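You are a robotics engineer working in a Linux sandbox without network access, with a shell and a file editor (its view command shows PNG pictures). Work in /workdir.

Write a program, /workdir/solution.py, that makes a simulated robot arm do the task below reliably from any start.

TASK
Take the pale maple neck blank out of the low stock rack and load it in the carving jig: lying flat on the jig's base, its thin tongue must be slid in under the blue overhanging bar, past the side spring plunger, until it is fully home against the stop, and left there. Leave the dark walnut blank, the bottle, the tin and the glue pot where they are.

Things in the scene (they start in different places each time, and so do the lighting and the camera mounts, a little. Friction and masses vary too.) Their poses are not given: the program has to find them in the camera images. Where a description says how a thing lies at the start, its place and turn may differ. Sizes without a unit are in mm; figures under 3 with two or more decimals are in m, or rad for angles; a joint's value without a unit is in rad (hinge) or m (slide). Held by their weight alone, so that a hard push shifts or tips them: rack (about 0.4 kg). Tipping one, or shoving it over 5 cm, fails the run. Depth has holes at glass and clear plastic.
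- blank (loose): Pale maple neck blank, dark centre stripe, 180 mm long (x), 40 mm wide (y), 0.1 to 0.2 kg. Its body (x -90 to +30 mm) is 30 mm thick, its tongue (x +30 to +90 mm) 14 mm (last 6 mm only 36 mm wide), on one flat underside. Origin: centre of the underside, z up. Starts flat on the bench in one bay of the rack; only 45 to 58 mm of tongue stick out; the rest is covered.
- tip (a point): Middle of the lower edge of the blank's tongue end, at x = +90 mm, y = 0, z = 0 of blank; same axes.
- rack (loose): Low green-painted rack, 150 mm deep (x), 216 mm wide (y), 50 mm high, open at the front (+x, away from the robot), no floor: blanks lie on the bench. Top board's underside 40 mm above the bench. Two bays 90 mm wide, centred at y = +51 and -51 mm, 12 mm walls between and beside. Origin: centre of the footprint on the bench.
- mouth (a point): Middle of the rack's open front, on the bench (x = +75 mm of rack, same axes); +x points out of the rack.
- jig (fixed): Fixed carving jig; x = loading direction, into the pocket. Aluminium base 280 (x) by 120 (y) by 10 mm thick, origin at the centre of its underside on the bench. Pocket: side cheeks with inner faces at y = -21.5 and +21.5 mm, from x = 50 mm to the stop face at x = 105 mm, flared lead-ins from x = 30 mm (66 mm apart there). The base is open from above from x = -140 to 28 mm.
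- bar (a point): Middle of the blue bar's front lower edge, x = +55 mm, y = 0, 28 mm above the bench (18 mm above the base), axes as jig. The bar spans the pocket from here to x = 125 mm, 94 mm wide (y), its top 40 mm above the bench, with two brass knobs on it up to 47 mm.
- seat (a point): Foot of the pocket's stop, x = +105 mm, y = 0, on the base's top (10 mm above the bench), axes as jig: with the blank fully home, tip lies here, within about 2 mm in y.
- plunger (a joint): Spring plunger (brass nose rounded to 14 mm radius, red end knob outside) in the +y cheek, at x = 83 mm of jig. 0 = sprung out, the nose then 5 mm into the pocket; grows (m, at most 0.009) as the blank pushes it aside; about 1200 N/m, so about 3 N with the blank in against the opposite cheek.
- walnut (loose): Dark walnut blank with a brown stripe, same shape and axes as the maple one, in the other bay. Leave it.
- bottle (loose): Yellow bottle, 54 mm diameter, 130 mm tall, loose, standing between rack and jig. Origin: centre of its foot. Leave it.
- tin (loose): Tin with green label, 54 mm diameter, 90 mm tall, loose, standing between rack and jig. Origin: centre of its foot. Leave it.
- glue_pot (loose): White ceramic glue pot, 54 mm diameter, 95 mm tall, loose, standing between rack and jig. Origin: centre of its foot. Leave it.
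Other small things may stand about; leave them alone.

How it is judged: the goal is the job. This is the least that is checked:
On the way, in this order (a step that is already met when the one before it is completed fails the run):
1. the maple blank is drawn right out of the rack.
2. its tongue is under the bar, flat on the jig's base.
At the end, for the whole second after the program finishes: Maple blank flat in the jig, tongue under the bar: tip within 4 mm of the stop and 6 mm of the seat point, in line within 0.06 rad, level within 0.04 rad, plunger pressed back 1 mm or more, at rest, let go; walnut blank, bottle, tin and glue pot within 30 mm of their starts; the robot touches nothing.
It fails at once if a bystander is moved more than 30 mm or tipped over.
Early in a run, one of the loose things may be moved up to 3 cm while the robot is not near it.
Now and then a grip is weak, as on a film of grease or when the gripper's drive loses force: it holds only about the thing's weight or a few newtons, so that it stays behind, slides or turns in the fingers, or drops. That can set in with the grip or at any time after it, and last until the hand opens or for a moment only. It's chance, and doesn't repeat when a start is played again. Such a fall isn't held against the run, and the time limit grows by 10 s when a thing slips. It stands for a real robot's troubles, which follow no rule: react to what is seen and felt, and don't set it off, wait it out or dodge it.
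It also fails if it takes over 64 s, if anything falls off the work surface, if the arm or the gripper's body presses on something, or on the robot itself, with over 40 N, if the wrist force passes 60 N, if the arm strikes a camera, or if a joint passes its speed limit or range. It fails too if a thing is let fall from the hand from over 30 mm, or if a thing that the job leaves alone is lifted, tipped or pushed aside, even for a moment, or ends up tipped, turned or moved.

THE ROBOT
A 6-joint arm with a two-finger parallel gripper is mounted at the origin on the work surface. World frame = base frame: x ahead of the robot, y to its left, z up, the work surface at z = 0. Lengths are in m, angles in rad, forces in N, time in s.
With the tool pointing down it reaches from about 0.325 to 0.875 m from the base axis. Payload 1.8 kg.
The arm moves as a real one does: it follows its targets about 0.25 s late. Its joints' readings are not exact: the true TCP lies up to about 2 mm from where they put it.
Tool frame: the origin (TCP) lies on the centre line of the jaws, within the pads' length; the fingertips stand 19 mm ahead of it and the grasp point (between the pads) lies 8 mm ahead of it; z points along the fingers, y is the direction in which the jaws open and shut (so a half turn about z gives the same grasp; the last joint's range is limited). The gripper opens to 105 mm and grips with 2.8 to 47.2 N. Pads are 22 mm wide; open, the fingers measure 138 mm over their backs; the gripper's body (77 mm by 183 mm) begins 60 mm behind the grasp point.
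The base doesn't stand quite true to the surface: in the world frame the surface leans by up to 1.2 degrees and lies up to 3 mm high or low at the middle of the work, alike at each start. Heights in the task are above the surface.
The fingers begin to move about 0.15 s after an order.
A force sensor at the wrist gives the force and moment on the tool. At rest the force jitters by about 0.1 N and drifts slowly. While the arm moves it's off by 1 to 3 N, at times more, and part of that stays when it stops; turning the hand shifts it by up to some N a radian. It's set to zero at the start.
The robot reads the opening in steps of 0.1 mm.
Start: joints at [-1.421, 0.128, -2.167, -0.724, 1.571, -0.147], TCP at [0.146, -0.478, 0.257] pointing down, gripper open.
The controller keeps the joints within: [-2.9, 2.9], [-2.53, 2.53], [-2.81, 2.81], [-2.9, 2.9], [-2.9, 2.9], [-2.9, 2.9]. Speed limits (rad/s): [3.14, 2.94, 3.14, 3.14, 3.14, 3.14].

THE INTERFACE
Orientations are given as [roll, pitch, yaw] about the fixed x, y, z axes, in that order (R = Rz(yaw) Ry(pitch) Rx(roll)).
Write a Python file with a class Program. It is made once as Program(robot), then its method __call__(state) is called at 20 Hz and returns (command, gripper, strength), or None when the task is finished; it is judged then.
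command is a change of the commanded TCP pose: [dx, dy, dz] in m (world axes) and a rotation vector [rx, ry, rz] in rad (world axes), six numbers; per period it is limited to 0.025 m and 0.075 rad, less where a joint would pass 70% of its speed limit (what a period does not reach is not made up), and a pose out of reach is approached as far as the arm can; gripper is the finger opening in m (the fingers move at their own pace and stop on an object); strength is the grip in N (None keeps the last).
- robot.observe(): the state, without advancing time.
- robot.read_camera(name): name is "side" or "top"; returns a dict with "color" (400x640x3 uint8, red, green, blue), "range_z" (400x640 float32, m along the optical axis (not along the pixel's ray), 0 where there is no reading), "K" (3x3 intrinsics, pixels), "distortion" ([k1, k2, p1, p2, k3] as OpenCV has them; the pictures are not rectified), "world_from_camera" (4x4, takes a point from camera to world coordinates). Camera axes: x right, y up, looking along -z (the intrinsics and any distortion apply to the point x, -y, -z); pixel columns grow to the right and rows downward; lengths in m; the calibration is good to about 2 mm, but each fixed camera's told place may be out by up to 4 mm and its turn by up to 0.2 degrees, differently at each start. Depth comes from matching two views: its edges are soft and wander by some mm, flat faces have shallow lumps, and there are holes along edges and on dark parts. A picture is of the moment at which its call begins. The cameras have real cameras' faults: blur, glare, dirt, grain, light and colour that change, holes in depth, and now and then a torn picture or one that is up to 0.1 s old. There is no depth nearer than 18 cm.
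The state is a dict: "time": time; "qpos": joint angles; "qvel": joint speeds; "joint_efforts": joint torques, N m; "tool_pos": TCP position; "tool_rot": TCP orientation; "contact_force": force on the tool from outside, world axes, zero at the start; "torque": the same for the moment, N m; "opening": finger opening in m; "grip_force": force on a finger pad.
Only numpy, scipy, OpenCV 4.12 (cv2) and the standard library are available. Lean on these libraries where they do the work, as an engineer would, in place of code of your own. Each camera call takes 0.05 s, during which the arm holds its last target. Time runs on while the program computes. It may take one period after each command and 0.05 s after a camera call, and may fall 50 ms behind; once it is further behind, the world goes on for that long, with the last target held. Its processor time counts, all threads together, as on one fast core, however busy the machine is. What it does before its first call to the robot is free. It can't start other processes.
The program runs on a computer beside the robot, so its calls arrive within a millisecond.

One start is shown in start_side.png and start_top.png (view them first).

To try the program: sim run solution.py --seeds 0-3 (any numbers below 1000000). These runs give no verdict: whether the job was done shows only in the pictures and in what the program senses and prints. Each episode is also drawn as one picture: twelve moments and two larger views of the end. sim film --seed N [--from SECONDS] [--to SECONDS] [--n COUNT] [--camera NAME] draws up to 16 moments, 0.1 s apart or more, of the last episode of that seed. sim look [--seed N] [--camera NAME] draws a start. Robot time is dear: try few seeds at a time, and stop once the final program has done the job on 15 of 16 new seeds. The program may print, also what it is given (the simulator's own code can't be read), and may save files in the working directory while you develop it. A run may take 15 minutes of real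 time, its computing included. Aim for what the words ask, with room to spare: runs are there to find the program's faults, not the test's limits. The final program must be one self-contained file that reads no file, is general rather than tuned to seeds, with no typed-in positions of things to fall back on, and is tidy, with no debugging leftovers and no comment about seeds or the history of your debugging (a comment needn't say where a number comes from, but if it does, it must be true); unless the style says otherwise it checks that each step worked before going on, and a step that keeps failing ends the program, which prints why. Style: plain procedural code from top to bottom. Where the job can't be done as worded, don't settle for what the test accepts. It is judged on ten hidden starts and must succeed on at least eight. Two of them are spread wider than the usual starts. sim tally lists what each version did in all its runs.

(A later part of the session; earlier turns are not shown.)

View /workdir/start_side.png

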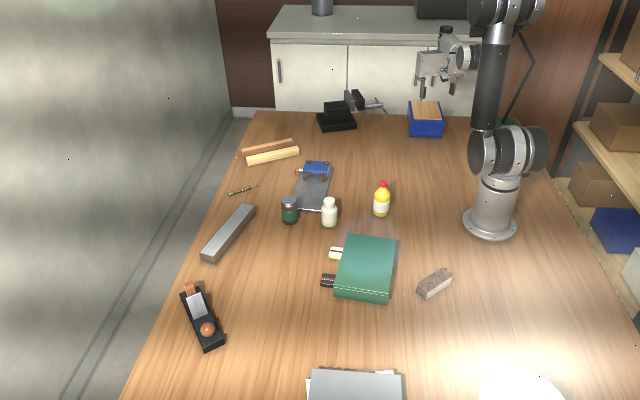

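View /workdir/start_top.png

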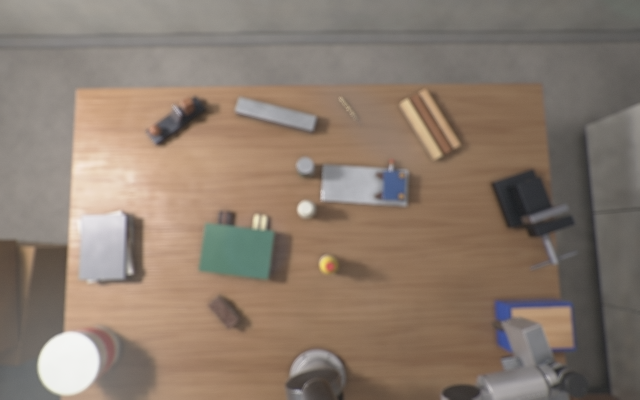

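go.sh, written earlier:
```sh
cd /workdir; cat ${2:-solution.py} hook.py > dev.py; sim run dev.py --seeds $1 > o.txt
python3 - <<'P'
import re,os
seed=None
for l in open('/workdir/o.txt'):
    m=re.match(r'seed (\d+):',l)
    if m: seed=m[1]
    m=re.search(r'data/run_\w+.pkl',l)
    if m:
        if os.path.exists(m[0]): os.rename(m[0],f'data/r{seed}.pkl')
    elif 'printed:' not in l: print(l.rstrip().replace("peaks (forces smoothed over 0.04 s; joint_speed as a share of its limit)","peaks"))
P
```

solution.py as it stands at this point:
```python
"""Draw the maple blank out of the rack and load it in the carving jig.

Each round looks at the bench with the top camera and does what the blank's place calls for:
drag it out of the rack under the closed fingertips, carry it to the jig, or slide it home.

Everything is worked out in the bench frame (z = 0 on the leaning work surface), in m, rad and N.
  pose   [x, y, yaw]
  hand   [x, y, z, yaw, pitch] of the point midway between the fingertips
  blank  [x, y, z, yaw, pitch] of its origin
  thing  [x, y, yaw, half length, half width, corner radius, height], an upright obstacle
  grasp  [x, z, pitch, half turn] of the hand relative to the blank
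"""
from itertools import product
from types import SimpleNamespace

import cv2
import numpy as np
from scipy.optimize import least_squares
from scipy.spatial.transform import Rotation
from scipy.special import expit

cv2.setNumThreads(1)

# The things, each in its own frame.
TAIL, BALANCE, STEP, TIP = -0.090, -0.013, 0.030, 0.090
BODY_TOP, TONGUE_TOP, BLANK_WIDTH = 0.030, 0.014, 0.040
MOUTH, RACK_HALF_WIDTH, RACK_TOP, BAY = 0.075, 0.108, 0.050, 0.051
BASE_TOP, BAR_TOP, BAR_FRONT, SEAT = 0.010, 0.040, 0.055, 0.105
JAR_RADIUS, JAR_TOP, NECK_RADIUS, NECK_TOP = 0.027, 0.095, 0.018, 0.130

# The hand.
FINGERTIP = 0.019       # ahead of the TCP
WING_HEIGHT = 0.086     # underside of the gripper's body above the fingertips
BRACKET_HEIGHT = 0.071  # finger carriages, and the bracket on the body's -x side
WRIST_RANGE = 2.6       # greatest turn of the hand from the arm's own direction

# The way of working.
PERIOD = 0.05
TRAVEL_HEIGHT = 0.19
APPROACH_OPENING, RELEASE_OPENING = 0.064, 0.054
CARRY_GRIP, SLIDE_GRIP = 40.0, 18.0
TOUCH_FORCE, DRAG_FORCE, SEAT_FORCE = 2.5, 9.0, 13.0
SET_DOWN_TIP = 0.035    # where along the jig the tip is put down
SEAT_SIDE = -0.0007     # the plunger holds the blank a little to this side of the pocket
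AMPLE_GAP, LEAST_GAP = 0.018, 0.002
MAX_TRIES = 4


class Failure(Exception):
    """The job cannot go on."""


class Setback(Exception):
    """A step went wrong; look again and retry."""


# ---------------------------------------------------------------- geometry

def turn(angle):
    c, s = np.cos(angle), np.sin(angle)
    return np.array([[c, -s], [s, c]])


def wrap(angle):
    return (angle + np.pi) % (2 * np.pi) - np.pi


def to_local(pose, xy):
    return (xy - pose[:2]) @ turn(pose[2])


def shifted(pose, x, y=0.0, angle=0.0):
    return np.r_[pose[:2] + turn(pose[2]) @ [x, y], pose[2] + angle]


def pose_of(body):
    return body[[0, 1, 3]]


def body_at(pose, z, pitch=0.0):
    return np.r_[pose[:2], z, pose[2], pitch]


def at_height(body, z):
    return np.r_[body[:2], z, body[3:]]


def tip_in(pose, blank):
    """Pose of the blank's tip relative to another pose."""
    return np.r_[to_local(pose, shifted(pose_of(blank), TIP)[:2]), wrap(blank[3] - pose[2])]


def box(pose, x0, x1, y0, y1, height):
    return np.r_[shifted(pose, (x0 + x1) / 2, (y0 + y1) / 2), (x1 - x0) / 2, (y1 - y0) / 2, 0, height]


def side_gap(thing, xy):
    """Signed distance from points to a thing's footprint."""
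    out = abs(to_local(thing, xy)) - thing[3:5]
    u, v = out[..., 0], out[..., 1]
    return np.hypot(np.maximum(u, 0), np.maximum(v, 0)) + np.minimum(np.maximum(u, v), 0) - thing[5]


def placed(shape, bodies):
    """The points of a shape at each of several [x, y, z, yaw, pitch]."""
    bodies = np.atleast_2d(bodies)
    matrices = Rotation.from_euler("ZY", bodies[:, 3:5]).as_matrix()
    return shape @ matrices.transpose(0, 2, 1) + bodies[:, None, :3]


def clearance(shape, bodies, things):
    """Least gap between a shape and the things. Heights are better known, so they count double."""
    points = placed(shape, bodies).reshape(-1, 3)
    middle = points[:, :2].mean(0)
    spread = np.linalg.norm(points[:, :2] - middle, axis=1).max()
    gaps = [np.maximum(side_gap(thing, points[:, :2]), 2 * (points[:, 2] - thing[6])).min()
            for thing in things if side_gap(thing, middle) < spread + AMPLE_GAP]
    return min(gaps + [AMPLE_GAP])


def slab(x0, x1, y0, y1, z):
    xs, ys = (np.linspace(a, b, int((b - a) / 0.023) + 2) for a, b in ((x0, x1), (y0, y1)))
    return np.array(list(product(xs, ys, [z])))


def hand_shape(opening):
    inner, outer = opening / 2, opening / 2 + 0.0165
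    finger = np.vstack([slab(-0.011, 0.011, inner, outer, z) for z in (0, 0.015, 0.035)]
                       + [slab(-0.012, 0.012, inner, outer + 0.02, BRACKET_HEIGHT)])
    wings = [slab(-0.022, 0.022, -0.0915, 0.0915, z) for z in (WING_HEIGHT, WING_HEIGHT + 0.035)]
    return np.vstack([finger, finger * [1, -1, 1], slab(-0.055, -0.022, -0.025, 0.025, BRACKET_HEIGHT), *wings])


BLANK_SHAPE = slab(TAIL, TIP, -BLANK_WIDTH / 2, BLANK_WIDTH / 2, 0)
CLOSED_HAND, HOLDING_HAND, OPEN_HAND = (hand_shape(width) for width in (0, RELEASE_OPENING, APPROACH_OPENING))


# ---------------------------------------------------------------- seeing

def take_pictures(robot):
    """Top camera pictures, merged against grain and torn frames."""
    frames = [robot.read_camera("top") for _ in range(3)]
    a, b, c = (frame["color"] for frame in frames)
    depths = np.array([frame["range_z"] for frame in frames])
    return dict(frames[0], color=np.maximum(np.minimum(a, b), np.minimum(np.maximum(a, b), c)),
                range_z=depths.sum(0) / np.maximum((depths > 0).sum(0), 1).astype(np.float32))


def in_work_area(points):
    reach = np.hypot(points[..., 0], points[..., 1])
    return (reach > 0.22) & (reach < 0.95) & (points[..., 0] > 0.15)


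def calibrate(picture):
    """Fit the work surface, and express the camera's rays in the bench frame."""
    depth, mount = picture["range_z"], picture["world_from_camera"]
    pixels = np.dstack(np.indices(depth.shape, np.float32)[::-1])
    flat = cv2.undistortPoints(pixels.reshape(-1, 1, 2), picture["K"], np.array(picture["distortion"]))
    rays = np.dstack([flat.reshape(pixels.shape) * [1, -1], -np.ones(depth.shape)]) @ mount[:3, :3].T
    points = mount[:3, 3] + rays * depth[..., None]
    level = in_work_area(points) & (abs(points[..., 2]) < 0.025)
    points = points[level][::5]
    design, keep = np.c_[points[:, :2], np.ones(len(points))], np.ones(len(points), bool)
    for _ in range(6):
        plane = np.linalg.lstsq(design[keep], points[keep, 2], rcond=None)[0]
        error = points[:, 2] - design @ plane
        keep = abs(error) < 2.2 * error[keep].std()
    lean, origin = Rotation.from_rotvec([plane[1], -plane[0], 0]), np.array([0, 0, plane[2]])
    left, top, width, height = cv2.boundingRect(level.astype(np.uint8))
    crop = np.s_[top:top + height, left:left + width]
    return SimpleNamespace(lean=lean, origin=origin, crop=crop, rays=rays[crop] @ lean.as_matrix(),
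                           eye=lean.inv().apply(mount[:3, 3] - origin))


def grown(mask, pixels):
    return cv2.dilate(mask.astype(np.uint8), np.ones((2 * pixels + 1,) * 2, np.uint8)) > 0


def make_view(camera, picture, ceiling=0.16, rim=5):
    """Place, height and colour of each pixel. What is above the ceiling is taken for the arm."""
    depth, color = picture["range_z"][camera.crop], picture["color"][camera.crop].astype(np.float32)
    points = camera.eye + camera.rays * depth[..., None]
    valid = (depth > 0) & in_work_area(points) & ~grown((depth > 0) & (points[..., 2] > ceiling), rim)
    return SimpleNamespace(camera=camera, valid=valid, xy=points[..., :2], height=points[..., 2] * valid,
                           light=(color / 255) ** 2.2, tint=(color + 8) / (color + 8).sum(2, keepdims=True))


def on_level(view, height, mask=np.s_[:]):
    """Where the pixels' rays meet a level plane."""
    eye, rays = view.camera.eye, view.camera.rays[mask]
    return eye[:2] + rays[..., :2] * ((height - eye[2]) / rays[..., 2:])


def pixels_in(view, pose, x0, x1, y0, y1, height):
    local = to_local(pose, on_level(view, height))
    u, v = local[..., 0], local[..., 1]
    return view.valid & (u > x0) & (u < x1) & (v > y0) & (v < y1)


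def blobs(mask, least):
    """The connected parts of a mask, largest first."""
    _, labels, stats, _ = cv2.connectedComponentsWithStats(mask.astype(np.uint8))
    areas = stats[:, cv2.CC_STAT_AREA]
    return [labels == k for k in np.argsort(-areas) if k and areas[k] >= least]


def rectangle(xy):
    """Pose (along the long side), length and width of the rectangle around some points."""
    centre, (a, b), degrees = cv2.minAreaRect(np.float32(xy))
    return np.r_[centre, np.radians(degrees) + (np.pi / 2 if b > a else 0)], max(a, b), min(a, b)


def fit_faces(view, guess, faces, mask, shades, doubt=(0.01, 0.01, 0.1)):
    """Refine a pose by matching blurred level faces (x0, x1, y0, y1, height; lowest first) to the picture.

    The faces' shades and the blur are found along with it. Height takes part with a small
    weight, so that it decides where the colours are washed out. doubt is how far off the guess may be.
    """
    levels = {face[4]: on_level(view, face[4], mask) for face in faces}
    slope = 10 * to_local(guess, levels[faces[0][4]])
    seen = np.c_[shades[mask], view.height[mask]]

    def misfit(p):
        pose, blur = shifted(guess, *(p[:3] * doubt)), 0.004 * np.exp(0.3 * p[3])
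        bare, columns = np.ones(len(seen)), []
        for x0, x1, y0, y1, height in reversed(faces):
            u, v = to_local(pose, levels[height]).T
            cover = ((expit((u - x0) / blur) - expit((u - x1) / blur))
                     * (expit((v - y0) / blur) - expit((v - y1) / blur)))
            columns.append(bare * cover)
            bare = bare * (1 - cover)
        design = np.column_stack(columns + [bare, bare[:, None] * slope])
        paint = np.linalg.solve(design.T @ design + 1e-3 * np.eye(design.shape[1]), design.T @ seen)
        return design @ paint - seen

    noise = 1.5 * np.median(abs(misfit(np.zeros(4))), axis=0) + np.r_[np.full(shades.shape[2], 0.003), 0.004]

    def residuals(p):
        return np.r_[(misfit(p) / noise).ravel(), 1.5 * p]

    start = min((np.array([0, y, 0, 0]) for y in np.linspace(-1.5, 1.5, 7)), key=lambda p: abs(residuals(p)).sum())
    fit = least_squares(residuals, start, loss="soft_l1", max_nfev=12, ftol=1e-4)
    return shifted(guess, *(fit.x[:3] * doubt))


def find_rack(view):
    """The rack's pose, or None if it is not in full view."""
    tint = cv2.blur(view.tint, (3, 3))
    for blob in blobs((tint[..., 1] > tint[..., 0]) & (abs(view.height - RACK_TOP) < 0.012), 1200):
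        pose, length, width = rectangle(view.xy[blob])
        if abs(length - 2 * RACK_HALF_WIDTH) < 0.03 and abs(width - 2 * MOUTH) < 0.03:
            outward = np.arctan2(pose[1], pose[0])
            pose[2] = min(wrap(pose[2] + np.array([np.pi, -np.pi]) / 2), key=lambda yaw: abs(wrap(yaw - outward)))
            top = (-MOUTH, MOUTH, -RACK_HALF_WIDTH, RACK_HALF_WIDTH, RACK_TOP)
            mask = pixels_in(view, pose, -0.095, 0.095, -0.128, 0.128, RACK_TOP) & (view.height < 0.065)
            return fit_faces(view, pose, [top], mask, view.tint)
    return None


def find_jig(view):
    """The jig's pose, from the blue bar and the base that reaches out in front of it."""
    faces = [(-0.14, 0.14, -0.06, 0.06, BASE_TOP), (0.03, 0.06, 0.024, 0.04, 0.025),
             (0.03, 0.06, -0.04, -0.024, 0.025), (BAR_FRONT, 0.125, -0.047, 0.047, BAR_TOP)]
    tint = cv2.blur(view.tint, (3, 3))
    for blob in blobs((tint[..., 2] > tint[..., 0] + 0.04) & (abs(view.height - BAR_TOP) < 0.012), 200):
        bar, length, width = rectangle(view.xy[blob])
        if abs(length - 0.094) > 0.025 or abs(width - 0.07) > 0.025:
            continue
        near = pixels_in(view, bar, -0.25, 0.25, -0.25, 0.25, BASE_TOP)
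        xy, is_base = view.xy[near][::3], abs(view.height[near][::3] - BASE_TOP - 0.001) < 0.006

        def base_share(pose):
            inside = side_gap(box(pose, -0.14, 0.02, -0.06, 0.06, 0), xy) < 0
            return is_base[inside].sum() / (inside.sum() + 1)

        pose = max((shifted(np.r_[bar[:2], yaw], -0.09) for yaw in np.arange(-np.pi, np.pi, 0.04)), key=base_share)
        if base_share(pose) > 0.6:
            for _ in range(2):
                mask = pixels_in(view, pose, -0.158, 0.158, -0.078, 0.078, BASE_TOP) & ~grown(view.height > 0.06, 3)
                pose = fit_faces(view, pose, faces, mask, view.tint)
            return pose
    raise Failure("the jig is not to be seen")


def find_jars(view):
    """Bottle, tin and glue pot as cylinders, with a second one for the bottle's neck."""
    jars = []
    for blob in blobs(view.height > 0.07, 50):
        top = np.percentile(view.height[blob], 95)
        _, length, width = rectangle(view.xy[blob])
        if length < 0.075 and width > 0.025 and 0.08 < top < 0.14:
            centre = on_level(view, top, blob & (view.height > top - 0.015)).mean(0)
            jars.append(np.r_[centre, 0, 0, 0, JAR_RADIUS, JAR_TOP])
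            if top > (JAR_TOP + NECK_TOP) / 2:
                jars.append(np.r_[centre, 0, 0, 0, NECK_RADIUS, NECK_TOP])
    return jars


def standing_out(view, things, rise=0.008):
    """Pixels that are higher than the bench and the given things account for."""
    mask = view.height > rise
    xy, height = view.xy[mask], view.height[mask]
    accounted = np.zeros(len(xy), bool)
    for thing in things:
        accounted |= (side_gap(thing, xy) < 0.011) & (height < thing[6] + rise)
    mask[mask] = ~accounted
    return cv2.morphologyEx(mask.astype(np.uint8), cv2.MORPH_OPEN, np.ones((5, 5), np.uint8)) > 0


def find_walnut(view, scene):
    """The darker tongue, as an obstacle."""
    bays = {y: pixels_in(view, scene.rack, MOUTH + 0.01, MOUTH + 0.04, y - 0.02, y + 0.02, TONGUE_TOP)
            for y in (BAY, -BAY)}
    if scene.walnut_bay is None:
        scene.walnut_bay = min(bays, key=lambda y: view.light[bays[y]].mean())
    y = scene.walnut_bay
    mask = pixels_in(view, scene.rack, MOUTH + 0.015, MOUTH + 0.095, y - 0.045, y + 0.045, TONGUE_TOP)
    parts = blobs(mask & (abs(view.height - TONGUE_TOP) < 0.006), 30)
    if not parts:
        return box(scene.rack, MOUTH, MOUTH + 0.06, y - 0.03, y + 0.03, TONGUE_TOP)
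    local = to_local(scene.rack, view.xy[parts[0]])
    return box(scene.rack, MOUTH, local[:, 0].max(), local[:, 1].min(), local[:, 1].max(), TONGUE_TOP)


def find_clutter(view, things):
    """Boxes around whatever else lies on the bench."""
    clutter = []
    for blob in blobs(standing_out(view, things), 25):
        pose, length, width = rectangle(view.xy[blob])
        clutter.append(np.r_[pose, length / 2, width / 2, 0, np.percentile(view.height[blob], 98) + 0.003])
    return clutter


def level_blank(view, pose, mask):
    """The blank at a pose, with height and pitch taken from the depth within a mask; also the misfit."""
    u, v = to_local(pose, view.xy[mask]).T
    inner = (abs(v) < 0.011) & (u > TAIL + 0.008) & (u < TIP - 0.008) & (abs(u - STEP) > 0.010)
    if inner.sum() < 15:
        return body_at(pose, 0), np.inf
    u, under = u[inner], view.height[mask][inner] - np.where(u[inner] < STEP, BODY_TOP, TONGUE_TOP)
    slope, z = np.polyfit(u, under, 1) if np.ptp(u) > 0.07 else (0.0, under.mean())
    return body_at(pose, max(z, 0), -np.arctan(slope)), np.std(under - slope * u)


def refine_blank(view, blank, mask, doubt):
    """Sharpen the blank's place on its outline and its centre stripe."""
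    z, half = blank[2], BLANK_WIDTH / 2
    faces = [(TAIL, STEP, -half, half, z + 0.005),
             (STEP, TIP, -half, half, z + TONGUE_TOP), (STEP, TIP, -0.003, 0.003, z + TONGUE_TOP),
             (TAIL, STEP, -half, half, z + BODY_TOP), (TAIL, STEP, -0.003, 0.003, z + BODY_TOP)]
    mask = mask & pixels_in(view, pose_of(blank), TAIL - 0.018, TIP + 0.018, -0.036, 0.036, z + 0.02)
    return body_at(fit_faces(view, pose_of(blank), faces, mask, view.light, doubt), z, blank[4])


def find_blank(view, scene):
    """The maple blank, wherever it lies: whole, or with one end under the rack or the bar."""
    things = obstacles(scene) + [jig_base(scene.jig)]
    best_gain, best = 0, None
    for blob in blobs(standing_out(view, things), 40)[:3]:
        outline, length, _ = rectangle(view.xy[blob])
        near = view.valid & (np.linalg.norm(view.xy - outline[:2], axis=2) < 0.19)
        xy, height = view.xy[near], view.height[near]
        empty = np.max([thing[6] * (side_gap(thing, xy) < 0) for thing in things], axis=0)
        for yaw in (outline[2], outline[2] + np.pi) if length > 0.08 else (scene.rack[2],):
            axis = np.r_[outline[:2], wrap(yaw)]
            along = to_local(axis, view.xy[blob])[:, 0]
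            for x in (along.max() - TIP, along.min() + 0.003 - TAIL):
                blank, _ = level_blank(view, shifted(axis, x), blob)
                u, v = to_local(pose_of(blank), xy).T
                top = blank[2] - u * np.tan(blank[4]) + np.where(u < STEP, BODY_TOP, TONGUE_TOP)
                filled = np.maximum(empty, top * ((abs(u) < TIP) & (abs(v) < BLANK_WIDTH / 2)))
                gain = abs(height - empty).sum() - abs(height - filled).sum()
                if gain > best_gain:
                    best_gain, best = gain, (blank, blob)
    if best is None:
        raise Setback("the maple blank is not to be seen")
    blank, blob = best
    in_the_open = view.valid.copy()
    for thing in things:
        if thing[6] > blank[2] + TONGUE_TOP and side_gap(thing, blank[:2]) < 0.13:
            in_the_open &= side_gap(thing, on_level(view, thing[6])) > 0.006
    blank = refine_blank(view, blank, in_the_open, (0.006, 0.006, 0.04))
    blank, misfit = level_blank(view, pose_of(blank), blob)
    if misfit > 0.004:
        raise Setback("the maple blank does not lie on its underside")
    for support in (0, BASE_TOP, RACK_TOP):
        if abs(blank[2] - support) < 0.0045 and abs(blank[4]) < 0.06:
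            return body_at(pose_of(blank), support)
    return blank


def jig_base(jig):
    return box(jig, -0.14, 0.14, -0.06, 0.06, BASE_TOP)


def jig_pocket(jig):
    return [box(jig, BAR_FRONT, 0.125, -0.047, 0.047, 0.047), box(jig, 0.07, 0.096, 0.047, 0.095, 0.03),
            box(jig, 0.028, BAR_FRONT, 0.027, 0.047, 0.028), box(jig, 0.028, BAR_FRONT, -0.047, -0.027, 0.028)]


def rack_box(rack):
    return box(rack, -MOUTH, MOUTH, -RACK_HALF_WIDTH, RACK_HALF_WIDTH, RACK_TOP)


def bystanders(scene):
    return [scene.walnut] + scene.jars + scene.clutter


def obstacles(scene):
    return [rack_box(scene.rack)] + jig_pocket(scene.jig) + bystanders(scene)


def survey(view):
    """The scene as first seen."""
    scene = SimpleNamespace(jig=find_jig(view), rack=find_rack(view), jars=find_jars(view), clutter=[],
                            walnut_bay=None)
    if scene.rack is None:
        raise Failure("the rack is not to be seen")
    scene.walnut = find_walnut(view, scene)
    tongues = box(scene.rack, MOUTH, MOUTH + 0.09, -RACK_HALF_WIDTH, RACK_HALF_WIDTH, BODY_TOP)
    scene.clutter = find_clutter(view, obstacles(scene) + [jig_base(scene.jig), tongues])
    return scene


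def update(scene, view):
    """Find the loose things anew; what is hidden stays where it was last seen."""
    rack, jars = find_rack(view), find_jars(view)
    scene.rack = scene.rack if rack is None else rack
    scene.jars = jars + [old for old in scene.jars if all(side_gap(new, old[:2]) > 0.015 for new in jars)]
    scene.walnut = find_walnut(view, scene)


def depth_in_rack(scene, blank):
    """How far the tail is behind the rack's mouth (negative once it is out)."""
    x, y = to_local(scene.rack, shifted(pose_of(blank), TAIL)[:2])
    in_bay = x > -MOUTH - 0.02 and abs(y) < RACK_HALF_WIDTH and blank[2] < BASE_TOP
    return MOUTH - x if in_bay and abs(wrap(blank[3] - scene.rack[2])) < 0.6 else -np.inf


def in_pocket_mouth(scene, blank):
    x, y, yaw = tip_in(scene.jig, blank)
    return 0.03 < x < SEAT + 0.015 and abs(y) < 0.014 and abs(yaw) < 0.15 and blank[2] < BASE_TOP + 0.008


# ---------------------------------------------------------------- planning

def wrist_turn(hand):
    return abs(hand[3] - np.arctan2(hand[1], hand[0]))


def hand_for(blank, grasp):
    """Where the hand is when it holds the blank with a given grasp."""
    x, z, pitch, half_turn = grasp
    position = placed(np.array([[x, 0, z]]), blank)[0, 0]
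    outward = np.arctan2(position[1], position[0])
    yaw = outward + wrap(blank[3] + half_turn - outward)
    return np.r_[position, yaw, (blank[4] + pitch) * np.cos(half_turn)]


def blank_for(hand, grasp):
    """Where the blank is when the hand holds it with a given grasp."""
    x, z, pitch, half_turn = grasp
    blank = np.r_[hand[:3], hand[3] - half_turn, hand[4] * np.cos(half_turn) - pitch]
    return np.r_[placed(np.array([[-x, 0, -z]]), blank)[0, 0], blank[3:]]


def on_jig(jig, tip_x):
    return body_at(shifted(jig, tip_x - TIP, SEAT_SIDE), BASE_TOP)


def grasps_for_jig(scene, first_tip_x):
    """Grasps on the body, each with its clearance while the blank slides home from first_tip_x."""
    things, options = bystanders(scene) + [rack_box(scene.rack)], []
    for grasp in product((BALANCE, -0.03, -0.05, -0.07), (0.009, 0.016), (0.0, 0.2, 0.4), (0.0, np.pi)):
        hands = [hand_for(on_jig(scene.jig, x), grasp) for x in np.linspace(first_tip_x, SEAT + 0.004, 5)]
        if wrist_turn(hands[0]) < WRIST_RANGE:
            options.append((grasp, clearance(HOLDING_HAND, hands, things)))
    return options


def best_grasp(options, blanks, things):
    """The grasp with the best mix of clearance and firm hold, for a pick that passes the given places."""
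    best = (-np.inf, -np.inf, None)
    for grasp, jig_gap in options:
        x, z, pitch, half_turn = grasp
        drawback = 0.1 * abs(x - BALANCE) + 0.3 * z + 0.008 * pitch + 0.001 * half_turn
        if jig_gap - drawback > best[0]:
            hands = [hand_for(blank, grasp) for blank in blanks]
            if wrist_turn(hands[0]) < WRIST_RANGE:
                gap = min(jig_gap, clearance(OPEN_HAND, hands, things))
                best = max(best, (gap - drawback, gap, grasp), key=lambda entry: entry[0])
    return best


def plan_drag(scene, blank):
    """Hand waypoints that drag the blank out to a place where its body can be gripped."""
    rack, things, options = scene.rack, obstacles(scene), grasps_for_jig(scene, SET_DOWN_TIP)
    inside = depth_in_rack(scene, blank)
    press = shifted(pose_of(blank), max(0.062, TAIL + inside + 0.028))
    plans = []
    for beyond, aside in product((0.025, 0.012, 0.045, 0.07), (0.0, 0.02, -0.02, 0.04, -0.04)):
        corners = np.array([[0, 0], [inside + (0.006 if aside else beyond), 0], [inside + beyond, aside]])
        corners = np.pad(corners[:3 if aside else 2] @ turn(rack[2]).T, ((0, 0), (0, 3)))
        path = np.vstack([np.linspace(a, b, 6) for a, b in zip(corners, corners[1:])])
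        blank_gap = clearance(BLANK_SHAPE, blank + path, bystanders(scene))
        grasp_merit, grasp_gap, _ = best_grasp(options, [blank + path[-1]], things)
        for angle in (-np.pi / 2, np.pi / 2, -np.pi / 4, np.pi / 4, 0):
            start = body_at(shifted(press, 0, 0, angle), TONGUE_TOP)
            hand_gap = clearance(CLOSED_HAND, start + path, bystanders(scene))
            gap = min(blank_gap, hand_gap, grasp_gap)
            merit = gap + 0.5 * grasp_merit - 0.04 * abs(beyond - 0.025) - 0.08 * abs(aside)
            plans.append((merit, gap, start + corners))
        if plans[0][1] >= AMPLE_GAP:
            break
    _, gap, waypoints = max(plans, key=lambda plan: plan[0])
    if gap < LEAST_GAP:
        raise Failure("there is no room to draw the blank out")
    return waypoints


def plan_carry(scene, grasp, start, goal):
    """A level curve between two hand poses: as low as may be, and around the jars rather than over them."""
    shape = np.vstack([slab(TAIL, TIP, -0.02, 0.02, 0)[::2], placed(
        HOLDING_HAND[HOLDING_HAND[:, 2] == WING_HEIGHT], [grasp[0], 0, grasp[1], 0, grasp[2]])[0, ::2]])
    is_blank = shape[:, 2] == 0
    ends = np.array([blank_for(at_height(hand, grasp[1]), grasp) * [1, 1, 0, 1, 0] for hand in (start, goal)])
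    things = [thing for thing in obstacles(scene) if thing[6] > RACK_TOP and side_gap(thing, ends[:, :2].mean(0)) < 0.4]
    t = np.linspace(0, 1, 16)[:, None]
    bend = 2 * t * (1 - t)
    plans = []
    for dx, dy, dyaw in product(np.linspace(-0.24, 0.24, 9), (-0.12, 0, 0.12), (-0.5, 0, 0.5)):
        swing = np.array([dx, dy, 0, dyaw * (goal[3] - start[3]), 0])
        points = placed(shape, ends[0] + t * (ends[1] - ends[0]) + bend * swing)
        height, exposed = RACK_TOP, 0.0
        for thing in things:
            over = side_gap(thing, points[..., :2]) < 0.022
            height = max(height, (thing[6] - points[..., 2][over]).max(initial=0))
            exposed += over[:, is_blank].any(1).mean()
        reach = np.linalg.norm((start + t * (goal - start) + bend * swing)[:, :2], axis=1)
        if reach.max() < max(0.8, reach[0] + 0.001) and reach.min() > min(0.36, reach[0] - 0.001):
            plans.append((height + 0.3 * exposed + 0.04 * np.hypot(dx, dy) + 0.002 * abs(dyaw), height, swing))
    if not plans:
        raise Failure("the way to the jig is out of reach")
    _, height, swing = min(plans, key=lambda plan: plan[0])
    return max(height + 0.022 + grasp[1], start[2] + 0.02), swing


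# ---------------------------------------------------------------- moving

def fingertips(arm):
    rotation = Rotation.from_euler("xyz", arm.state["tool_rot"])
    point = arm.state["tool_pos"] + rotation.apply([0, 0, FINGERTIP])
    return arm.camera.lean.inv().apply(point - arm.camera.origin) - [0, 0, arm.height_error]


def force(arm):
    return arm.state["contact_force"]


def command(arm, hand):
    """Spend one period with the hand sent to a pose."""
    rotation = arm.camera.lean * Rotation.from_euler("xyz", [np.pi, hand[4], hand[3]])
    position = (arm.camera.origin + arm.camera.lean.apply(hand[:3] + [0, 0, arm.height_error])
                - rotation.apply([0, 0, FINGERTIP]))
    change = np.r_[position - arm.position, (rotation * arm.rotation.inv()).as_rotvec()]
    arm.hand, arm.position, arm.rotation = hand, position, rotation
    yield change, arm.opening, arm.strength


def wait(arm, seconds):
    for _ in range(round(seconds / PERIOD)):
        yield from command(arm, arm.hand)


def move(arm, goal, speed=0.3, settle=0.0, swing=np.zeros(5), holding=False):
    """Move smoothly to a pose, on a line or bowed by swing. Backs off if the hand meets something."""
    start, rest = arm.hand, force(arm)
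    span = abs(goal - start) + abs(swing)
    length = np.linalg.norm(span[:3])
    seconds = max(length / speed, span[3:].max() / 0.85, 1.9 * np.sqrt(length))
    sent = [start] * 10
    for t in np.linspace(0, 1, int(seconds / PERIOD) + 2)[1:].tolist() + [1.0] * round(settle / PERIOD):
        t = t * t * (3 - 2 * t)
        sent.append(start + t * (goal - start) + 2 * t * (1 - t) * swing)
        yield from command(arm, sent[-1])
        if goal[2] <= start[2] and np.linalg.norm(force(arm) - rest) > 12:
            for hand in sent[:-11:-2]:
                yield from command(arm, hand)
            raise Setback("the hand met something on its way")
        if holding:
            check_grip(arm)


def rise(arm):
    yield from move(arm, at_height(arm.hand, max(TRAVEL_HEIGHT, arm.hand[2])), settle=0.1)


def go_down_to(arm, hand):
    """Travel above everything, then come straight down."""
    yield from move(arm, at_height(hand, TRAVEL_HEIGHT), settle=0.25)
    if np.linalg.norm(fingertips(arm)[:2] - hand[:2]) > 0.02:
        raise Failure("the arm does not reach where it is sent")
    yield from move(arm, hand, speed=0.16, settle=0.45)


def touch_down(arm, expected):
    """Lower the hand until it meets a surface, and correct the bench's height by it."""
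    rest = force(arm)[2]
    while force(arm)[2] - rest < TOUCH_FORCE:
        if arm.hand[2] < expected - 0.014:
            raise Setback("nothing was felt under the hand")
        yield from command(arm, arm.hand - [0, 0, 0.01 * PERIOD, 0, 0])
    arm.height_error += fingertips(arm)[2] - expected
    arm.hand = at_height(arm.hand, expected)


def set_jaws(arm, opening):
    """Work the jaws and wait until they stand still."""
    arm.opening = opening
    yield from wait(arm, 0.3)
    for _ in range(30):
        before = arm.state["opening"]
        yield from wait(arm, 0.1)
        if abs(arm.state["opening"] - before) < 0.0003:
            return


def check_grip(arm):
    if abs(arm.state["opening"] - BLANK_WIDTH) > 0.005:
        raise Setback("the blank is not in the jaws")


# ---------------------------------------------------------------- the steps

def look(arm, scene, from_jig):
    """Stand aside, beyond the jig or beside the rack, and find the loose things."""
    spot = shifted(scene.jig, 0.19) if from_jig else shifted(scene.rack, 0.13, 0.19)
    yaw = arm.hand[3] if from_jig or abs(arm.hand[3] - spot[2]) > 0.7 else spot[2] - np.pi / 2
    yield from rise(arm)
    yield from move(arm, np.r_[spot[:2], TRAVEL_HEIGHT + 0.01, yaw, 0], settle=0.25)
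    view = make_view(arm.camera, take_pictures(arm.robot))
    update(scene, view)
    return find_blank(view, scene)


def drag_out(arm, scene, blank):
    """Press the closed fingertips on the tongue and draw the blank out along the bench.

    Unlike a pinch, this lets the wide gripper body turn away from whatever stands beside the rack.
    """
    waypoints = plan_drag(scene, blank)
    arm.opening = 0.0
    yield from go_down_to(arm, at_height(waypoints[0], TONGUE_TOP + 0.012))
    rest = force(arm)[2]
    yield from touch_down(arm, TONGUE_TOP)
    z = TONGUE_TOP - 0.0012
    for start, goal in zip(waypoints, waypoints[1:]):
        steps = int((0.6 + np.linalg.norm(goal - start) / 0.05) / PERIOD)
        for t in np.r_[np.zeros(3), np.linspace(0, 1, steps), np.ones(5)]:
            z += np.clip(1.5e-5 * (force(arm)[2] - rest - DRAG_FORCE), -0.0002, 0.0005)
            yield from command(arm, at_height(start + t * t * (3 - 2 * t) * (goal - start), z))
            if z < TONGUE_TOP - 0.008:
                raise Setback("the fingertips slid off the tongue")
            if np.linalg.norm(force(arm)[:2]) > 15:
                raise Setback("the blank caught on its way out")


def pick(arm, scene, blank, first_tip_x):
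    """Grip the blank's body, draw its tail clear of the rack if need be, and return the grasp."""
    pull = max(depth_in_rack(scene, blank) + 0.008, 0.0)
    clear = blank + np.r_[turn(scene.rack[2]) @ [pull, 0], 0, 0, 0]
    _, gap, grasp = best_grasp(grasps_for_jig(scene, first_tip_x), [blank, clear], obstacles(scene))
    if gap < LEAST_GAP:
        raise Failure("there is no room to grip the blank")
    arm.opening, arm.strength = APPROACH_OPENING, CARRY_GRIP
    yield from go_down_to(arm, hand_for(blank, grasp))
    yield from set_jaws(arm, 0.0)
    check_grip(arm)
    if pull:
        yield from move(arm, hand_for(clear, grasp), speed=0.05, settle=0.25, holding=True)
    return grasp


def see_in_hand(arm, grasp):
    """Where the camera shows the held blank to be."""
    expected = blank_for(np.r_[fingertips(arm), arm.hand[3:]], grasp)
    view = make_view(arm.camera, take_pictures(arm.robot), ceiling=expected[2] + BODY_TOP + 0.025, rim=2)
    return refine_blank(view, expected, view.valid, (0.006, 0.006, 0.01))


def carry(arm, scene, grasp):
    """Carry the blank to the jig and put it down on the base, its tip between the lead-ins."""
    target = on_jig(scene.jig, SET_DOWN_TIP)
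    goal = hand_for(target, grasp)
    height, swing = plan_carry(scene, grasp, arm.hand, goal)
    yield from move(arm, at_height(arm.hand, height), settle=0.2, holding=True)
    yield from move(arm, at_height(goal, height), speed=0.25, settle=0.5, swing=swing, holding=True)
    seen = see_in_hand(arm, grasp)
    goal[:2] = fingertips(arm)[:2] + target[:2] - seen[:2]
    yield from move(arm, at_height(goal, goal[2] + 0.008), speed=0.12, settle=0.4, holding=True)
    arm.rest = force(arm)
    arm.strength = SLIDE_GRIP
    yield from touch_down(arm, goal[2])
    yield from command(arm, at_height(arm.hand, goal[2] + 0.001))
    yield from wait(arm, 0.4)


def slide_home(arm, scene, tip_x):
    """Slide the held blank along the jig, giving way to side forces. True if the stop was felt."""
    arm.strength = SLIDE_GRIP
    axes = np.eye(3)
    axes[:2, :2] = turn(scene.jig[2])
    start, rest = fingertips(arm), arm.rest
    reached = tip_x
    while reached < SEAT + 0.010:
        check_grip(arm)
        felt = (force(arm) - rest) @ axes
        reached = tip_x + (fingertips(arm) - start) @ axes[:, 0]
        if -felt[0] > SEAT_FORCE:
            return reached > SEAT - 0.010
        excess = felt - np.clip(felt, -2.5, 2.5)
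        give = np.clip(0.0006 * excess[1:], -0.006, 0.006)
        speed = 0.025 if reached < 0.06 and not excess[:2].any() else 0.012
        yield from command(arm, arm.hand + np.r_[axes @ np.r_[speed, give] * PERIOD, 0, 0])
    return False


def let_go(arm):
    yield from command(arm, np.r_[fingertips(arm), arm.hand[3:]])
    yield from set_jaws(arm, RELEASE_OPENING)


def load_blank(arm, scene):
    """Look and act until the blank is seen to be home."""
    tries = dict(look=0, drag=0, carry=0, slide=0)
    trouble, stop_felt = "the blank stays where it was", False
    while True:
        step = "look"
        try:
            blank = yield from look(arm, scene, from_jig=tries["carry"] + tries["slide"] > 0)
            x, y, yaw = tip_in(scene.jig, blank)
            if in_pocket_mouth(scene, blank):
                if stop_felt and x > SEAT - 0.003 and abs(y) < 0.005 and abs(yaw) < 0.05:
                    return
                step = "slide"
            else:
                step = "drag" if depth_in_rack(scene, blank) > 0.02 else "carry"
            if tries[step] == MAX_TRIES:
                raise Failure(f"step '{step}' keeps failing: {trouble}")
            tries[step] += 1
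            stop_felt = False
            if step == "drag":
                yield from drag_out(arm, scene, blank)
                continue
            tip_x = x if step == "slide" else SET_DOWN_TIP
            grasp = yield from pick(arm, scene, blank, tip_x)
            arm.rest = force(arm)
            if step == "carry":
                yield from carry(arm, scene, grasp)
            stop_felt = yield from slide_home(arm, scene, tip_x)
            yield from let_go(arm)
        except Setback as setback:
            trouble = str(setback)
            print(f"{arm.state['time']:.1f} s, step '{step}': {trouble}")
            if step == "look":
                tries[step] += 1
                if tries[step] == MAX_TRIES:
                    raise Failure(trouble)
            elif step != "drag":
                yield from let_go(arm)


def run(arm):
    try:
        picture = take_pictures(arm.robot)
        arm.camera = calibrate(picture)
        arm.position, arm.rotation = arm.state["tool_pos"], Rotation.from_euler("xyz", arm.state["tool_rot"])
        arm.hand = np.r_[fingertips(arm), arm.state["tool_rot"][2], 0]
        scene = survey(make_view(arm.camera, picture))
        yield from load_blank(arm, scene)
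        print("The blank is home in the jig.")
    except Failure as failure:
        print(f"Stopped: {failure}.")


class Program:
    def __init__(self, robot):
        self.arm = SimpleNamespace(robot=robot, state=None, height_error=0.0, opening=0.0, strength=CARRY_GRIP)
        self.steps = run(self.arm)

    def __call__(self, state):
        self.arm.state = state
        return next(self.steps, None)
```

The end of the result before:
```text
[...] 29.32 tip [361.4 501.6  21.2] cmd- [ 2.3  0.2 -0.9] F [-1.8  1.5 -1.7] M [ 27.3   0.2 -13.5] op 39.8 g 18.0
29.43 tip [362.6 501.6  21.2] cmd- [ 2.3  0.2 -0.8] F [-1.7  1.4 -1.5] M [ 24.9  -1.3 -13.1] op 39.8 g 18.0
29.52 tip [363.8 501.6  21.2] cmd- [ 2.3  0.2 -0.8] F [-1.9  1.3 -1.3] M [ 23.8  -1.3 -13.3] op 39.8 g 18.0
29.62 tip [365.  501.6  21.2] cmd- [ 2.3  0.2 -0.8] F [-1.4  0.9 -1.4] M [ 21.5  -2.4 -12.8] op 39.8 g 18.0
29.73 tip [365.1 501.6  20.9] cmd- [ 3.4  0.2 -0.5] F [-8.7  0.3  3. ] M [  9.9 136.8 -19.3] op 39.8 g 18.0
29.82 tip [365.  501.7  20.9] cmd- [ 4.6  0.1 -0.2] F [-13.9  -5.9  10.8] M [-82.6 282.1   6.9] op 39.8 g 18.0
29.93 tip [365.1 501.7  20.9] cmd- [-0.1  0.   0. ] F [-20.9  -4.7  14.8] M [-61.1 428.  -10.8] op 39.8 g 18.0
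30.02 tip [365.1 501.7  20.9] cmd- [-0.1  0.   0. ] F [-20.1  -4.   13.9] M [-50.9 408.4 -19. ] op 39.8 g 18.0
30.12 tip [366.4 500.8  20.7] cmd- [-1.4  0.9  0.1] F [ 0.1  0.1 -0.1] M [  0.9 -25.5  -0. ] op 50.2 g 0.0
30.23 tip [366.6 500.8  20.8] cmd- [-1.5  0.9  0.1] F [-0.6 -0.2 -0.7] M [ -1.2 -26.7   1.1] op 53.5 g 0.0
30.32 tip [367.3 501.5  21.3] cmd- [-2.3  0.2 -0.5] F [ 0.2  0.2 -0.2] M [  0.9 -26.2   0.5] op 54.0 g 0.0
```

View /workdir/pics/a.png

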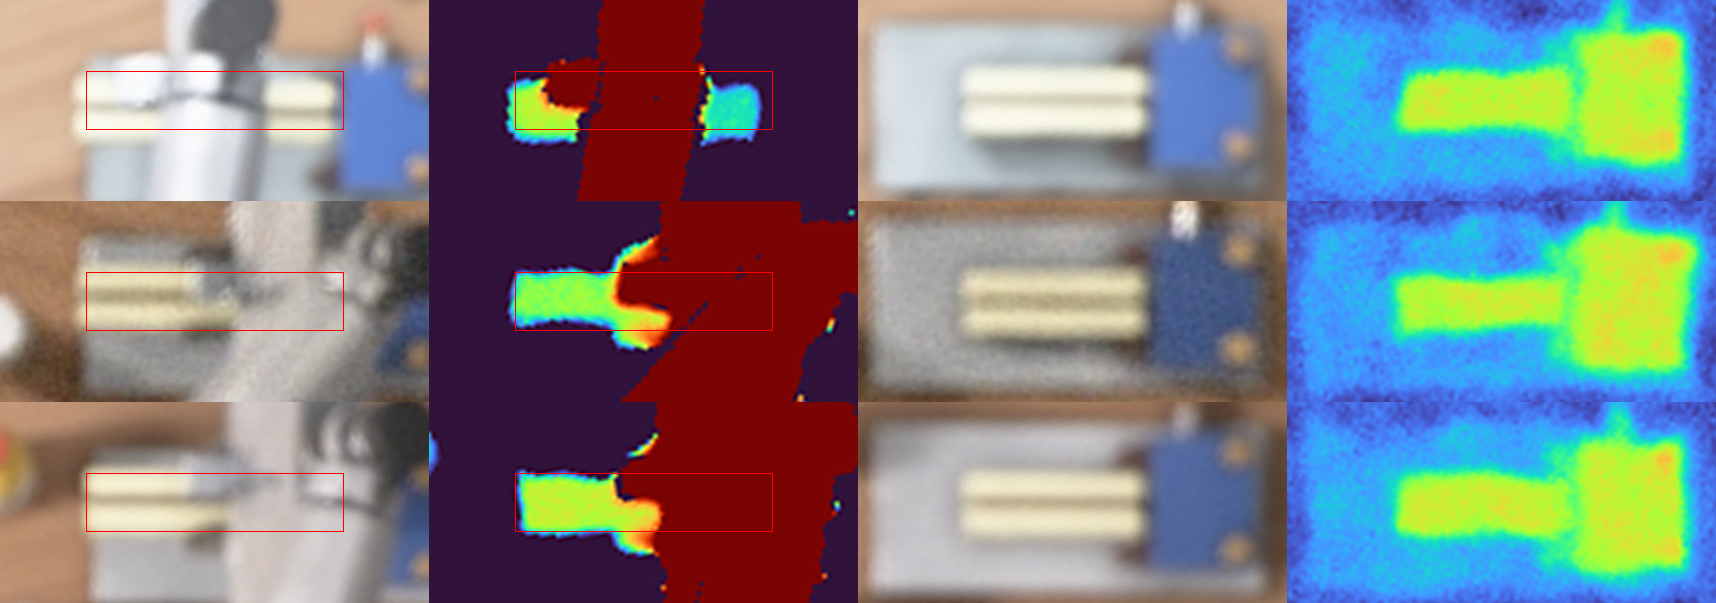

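```bash
cd /workdir; python3 - <<'E'
s=open('solution.py').read()
def rep(a,b):
    global s
    assert s.count(a)==1,(s.count(a),a)
    s=s.replace(a,b)
rep("TOUCH_FORCE, DRAG_FORCE, SEAT_FORCE = 2.5, 9.0, 13.0","TOUCH_FORCE, DRAG_FORCE, SLIDE_FORCE, SEAT_FORCE = 2.5, 9.0, 5.0, 13.0")
rep("(0.006, 0.006, 0.01))","(0.006, 0.006, 0))")
rep('''def touch_down(arm, expected):
    """Lower the hand until it meets a surface, and correct the bench's height by it."""
    rest = force(arm)[2]
    while force(arm)[2] - rest < TOUCH_FORCE:
''','''def touch_down(arm, expected):
    """Lower the hand until it meets a surface, and correct the bench's height by it."""
    while felt(arm)[2] < TOUCH_FORCE:
''')
rep('''    arm.hand = at_height(arm.hand, expected)

''','''    arm.hand = at_height(arm.hand, expected - 0.001)


def yielding(arm, pressure):
    """The change of height, for one period, that keeps the hand pressing down with a given force."""
    return np.clip(1.5e-5 * (felt(arm)[2] - pressure), -0.0002, 0.0005)

''')
rep('''def command(arm, hand):''','''def felt(arm):
    """The force since the hand last came to rest in the free."""
    return force(arm) - arm.free_force


def command(arm, hand):''')
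rep('''    yield from move(arm, hand, speed=0.16, settle=0.45)
''','''    yield from move(arm, hand, speed=0.16, settle=0.45)
    arm.free_force = force(arm)
''')
rep('''    rest = force(arm)[2]
    yield from touch_down(arm, TONGUE_TOP)
    z = TONGUE_TOP - 0.0012
''','''    yield from touch_down(arm, TONGUE_TOP)
''')
rep('''            z += np.clip(1.5e-5 * (force(arm)[2] - rest - DRAG_FORCE), -0.0002, 0.0005)
''','''            z = arm.hand[2] + yielding(arm, DRAG_FORCE)
''')
rep("np.linalg.norm(force(arm)[:2]) > 15","np.linalg.norm(felt(arm)[:2]) > 15")
rep('''    arm.rest = force(arm)
    arm.strength = SLIDE_GRIP
    yield from touch_down(arm, goal[2])
    yield from command(arm, at_height(arm.hand, goal[2] + 0.001))
    yield from wait(arm, 0.4)
''','''    arm.free_force, arm.strength = force(arm), SLIDE_GRIP
    yield from touch_down(arm, goal[2])
''')
a=s.index('def slide_home'); b=s.index('def load_blank')
s=s[:a]+'''def slide_home(arm, scene, tip_x):
    """Slide the held blank along the jig, pressed on the base and giving way sideways. True if the stop was felt."""
    arm.strength = SLIDE_GRIP
    axes, start = turn(scene.jig[2]), fingertips(arm)[:2]
    for _ in range(round(10 / PERIOD)):
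        check_grip(arm)
        along, across = felt(arm)[:2] @ axes
        reached = tip_x + (fingertips(arm)[:2] - start) @ axes[:, 0]
        if -along > SEAT_FORCE or reached > SEAT + 0.009:
            return -along > SEAT_FORCE and reached > SEAT - 0.009
        give = np.clip(0.0006 * (across - np.clip(across, -2.0, 2.0)), -0.006, 0.006)
        speed = 0.018 if BAR_FRONT + 0.004 < reached < SEAT - 0.018 else 0.011
        yield from command(arm, arm.hand + np.r_[axes @ [speed, give] * PERIOD, yielding(arm, SLIDE_FORCE), 0, 0])
    return False


def let_go(arm):
    """Open the jaws; a blank still held aloft is first taken back to where it was picked."""
    if holds_something(arm) and arm.aloft_from is not None:
        yield from rise(arm)
        yield from go_down_to(arm, arm.aloft_from + [0, 0, 0.008, 0, 0])
    arm.aloft_from = None
    yield from command(arm, np.r_[fingertips(arm), arm.hand[3:]])
    yield from set_jaws(arm, max(RELEASE_OPENING, arm.state["opening"] + 0.008))


'''+s[b:]
rep('''def check_grip(arm):
    if abs(arm.state["opening"] - BLANK_WIDTH) > 0.005:
        raise Setback("the blank is not in the jaws")
''','''def holds_something(arm):
    return arm.state["opening"] > 0.01


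def check_grip(arm):
    if abs(arm.state["opening"] - BLANK_WIDTH) > 0.005:
        raise Setback("the blank is not square in the jaws")
''')
rep('''        if holding:
            check_grip(arm)
''','''        if holding and not holds_something(arm):
            raise Setback("the blank slipped out of the jaws")
''')
rep("            arm.rest = force(arm)\n","")
rep('''    height, swing = plan_carry(scene, grasp, arm.hand, goal)
''','''    height, swing = plan_carry(scene, grasp, arm.hand, goal)
    arm.aloft_from = arm.hand
''')
rep('''    yield from touch_down(arm, goal[2])
''','''    yield from touch_down(arm, goal[2])
    arm.aloft_from = None
''')
rep("self.arm = SimpleNamespace(robot=robot, state=None, height_error=0.0, opening=0.0, strength=CARRY_GRIP)","""self.arm = SimpleNamespace(robot=robot, state=None, opening=0.0, strength=CARRY_GRIP,
                                   height_error=0.0, free_force=np.zeros(3), aloft_from=None)""")
rep('trouble, stop_felt = "the blank stays where it was", False','trouble, stops_felt = "the blank does not get where it should", 0')
rep("if stop_felt and x > SEAT - 0.003 and","# A stop felt twice running outweighs a small disagreement of the camera.\n                if stops_felt and SEAT - x < (0.003 if stops_felt == 1 else 0.006) and")
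rep("            stop_felt = False\n","            earlier_stops, stops_felt = stops_felt, 0\n")
rep("            stop_felt = yield from slide_home(arm, scene, tip_x)\n","            if (yield from slide_home(arm, scene, tip_x)):\n                stops_felt = earlier_stops + 1\n")
open('solution.py','w').write(s)
E
sed -i 's/a\[0\].rest/a[0].free_force/' hook.py; bash go.sh 0,3,9,11,12,19,20,23 2>&1 | head -150
```

```text
seed 0: ran (45.99 s, 0.69 s of it while the program computed)
  peaks: {'wrist_N': 27.71, 'joint_speed': 0.57}
    3.84 look: rack-tip [ 0.1255 -0.0393  0.0406] jig-tip [-0.2446 -0.0208  1.1154] z,pitch [0. 0.] in rack 0.1293
    8.61 touch, height_error -0.0022
    12.41 drag_out from 3.8
    14.61 look: rack-tip [ 0.2502 -0.0391  0.0318] jig-tip [-0.1854  0.089   1.1066] z,pitch [0. 0.] in rack 0.0047
    18.6 s, step 'carry': the hand met something on its way
    21.75 look: rack-tip [ 0.259  -0.0387  0.0265] jig-tip [-0.1819  0.097   1.1028] z,pitch [0. 0.] in rack -0.0041
    26.2 s, step 'carry': the hand met something on its way
    29.32 look: rack-tip [ 0.2585 -0.0376  0.0247] jig-tip [-0.1832  0.0972  1.1018] z,pitch [0. 0.] in rack -0.0036
    33.7 s, step 'carry': the hand met something on its way
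    36.89 look: rack-tip [ 0.2604 -0.0362  0.0229] jig-tip [-0.1833  0.0995  1.0992] z,pitch [0. 0.] in rack -0.0055
    41.3 s, step 'carry': the hand met something on its way
    44.49 look: rack-tip [ 0.2602 -0.0351  0.0219] jig-tip [-0.1844  0.0999  1.0984] z,pitch [0. 0.] in rack -0.0053
    Stopped: step 'carry' keeps failing: the hand met something on its way.
seed 3: ran (35.29 s, 0.34 s of it while the program computed)
  peaks: {'wrist_N': 19.98, 'joint_speed': 0.52}
    3.78 look: rack-tip [ 0.1254 -0.0562 -0.0578] jig-tip [-0.2781 -0.1198  1.6654] z,pitch [0. 0.] in rack 0.1293
    8.61 touch, height_error -0.0033
    12.66 drag_out from 3.8
    14.86 look: rack-tip [ 0.2688 -0.0539 -0.0402] jig-tip [-0.3007  0.0213  1.6783] z,pitch [0. 0.] in rack -0.0139
    19.29 pick from 14.9 (-0.013, 0.016, 0.4, 0.0)
    22.64 in hand: seen-expected [ 0.0029 -0.0003] 0.000 z 0.118 dz,pitch [0. 0.]
    25.09 touch, height_error -0.0023
    25.09 carry from 19.3
    31.24 slide True from 25.1 end x 0.1082 dy -0.0009 Fx mid -3.9 Fy -4.6..8.0 Fz -0.9..21.0
    33.79 look: rack-tip [ 0.19   -0.451  -1.7149] jig-tip [ 0.1047 -0.0012 -0.0036] z,pitch [0.01 0.  ] in rack -inf
    The blank is home in the jig.
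seed 9: ran (42.11 s, 0.21 s of it while the program computed)
  peaks: {'wrist_N': 20.1, 'joint_speed': 0.43}
    3.76 look: rack-tip [0.1323 0.0643 0.0206] jig-tip [-0.3933  0.029   1.7899] z,pitch [0. 0.] in rack 0.1226
    8.21 touch, height_error -0.0032
    12.16 drag_out from 3.8
    14.16 look: rack-tip [0.2775 0.0667 0.0242] jig-tip [-0.4243  0.1708  1.7935] z,pitch [0. 0.] in rack -0.0225
    18.66 pick from 14.2 (-0.013, 0.009, 0.0, 0.0)
    23.11 in hand: seen-expected [-0.0093  0.0067] 0.000 z 0.073 dz,pitch [0. 0.]
    25.16 touch, height_error -0.0019
    25.16 carry from 18.7
    27.56 slide False from 25.2 end x 0.0552 dy -0.0010 Fx mid -3.3 Fy -2.9..5.1 Fz 6.3..14.1
    30.21 look: rack-tip [ 0.013  -0.3638 -1.7447] jig-tip [ 0.0499 -0.002   0.0295] z,pitch [0.01 0.  ] in rack -inf
    33.66 pick from 30.2 (-0.013, 0.009, 0.0, 0.0)
    38.06 slide True from 33.7 end x 0.1049 dy -0.0003 Fx mid -5.7 Fy -5.0..5.8 Fz -1.7..10.6
    40.61 look: rack-tip [ 0.0039 -0.419  -1.7712] jig-tip [0.1056 0.0013 0.0057] z,pitch [0.01 0.  ] in rack -inf
    The blank is home in the jig.
seed 11: ran (35.98 s, 0.13 s of it while the program computed)
  peaks: {'wrist_N': 30.08, 'joint_speed': 0.47}
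    4.03 look: rack-tip [0.1214 0.056  0.0041] jig-tip [-0.6902  0.0963  1.2326] z,pitch [0. 0.] in rack 0.1336
    8.38 touch, height_error -0.0016
    12.53 drag_out from 4.0
    14.6 s, step 'look': the maple blank does not lie on its underside
    15.18 look: rack-tip [ 0.2626  0.0493 -0.0419] jig-tip [-0.6365  0.227   1.1866] z,pitch [0. 0.] in rack -0.0077
    19.83 pick from 15.2 (-0.013, 0.009, 0.0, 0.0)
    23.78 in hand: seen-expected [ 0.0036 -0.0051] 0.000 z 0.118 dz,pitch [0. 0.]
    26.23 touch, height_error -0.0009
    26.23 carry from 19.8
    31.93 slide True from 26.2 end x 0.1066 dy 0.0002 Fx mid -3.6 Fy -7.5..0.7 Fz -0.1..17.1
    34.48 look: rack-tip [ 0.301  -0.7285 -1.2263] jig-tip [ 0.1088 -0.0008 -0.0002] z,pitch [0.01 0.  ] in rack -inf
    The blank is home in the jig.
seed 12: ran (28.07 s, 0.57 s of it while the program computed)
  peaks: {'wrist_N': 10.5, 'joint_speed': 0.51}
    3.8 s, step 'look': the maple blank does not lie on its underside
    6.42 look: rack-tip [ 0.1325 -0.0483 -0.0409] jig-tip [-0.3067  0.1122  1.3889] z,pitch [0. 0.] in rack 0.1224
    12.69 touch, height_error -0.0010
    18.74 drag_out from 6.4
    20.9 s, step 'look': the maple blank does not lie on its underside
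    23.60 look: rack-tip [ 0.3203 -0.0111 -0.0254] jig-tip [-0.316   0.3031  1.4009] z,pitch [0. 0.] in rack -0.0654
    Stopped: the arm does not reach where it is sent.
seed 19: ran (35.15 s, 0.1 s of it while the program computed)
  peaks: {'wrist_N': 22.26, 'joint_speed': 0.44}
    4.00 look: rack-tip [ 0.1216  0.0568 -0.0092] jig-tip [-0.4672 -0.1538  1.4078] z,pitch [0. 0.] in rack 0.1334
    8.05 touch, height_error 0.0015
    12.20 drag_out from 4.0
    14.25 look: rack-tip [0.2759 0.0567 0.0045] jig-tip [-0.4435 -0.0014  1.4215] z,pitch [0. 0.] in rack -0.0209
    18.70 pick from 14.2 (-0.013, 0.009, 0.0, 0.0)
    22.50 in hand: seen-expected [-0.003   0.0014] 0.000 z 0.073 dz,pitch [0. 0.]
    24.55 touch, height_error 0.0030
    24.55 carry from 18.7
    31.15 slide True from 24.6 end x 0.1135 dy -0.0007 Fx mid -3.3 Fy -5.4..1.1 Fz -0.1..10.8
    33.65 look: rack-tip [ 0.3603 -0.4853 -1.4143] jig-tip [0.1045 0.     0.0044] z,pitch [0.01 0.  ] in rack -inf
    The blank is home in the jig.
seed 20: ran (48.1 s, 0.4 s of it while the program computed)
  peaks: {'wrist_N': 54.33, 'joint_speed': 0.59}
    4.12 look: rack-tip [-0.4015 -0.114  -1.6151] jig-tip [-0.4388  0.234   1.3802] z,pitch [0.0178 0.0361] in rack -inf
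    7.6 s, step 'carry': the hand met something on its way
    11.51 look: rack-tip [0.1195 0.0478 0.0167] jig-tip [-0.5027  0.2361  1.3341] z,pitch [0. 0.] in rack 0.1355
    18.43 touch, height_error -0.0096
    22.63 drag_out from 11.5
    26.38 look: rack-tip [0.2747 0.0495 0.0346] jig-tip [-0.4659  0.3865  1.3538] z,pitch [0. 0.] in rack -0.0198
    31.45 pick from 26.4 (-0.013, 0.009, 0.0, 0.0)
    35.40 in hand: seen-expected [ 0.0047 -0.0014] 0.000 z 0.118 dz,pitch [0. 0.]
    37.90 touch, height_error -0.0096
    37.90 carry from 31.4
    44.05 slide True from 37.9 end x 0.1098 dy -0.0006 Fx mid -5.9 Fy -4.6..4.8 Fz -0.8..26.3
    46.60 look: rack-tip [ 0.0386 -0.5985 -1.328 ] jig-tip [ 0.1031 -0.0025 -0.0073] z,pitch [0.01 0.  ] in rack -inf
    The blank is home in the jig.
seed 23: ran (35.43 s, 0.28 s of it while the program computed)
  peaks: {'wrist_N': 19.76, 'joint_speed': 0.53}
    3.72 look: rack-tip [ 0.1263 -0.0512 -0.0243] jig-tip [-0.3023 -0.0301  1.3323] z,pitch [0. 0.] in rack 0.1286
    8.88 touch, height_error -0.0058
    13.32 drag_out from 3.7
    15.57 look: rack-tip [ 0.2738 -0.0499 -0.0357] jig-tip [-0.2722  0.1142  1.321 ] z,pitch [0. 0.] in rack -0.0189
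    19.88 pick from 15.6 (-0.013, 0.016, 0.4, 0.0)
    22.82 in hand: seen-expected [ 0.0067 -0.0027] 0.000 z 0.118 dz,pitch [0. 0.]
    25.23 touch, height_error -0.0044
    25.23 carry from 19.9
    31.38 slide True from 25.2 end x 0.1084 dy -0.0018 Fx mid -4.6 Fy -4.0..1.6 Fz -3.5..21.4
    33.92 look: rack-tip [ 0.2408 -0.4398 -1.3561] jig-tip [ 0.1023 -0.0016 -0.0011] z,pitch [0.01 0.  ] in rack -inf
    The blank is home in the jig.
seed 0 drawn, picture: /workdir/pics/film_39_0.png
seed 3 drawn, picture: /workdir/pics/film_39_3.png
seed 9 drawn, picture: /workdir/pics/film_39_9.png
seed 11 drawn, picture: /workdir/pics/film_39_11.png
seed 12 drawn, picture: /workdir/pics/film_39_12.png
seed 19 drawn, picture: /workdir/pics/film_39_19.png
seed 20 drawn, picture: /workdir/pics/film_39_20.png
seed 23 drawn, picture: /workdir/pics/film_39_23.png
8 run
```

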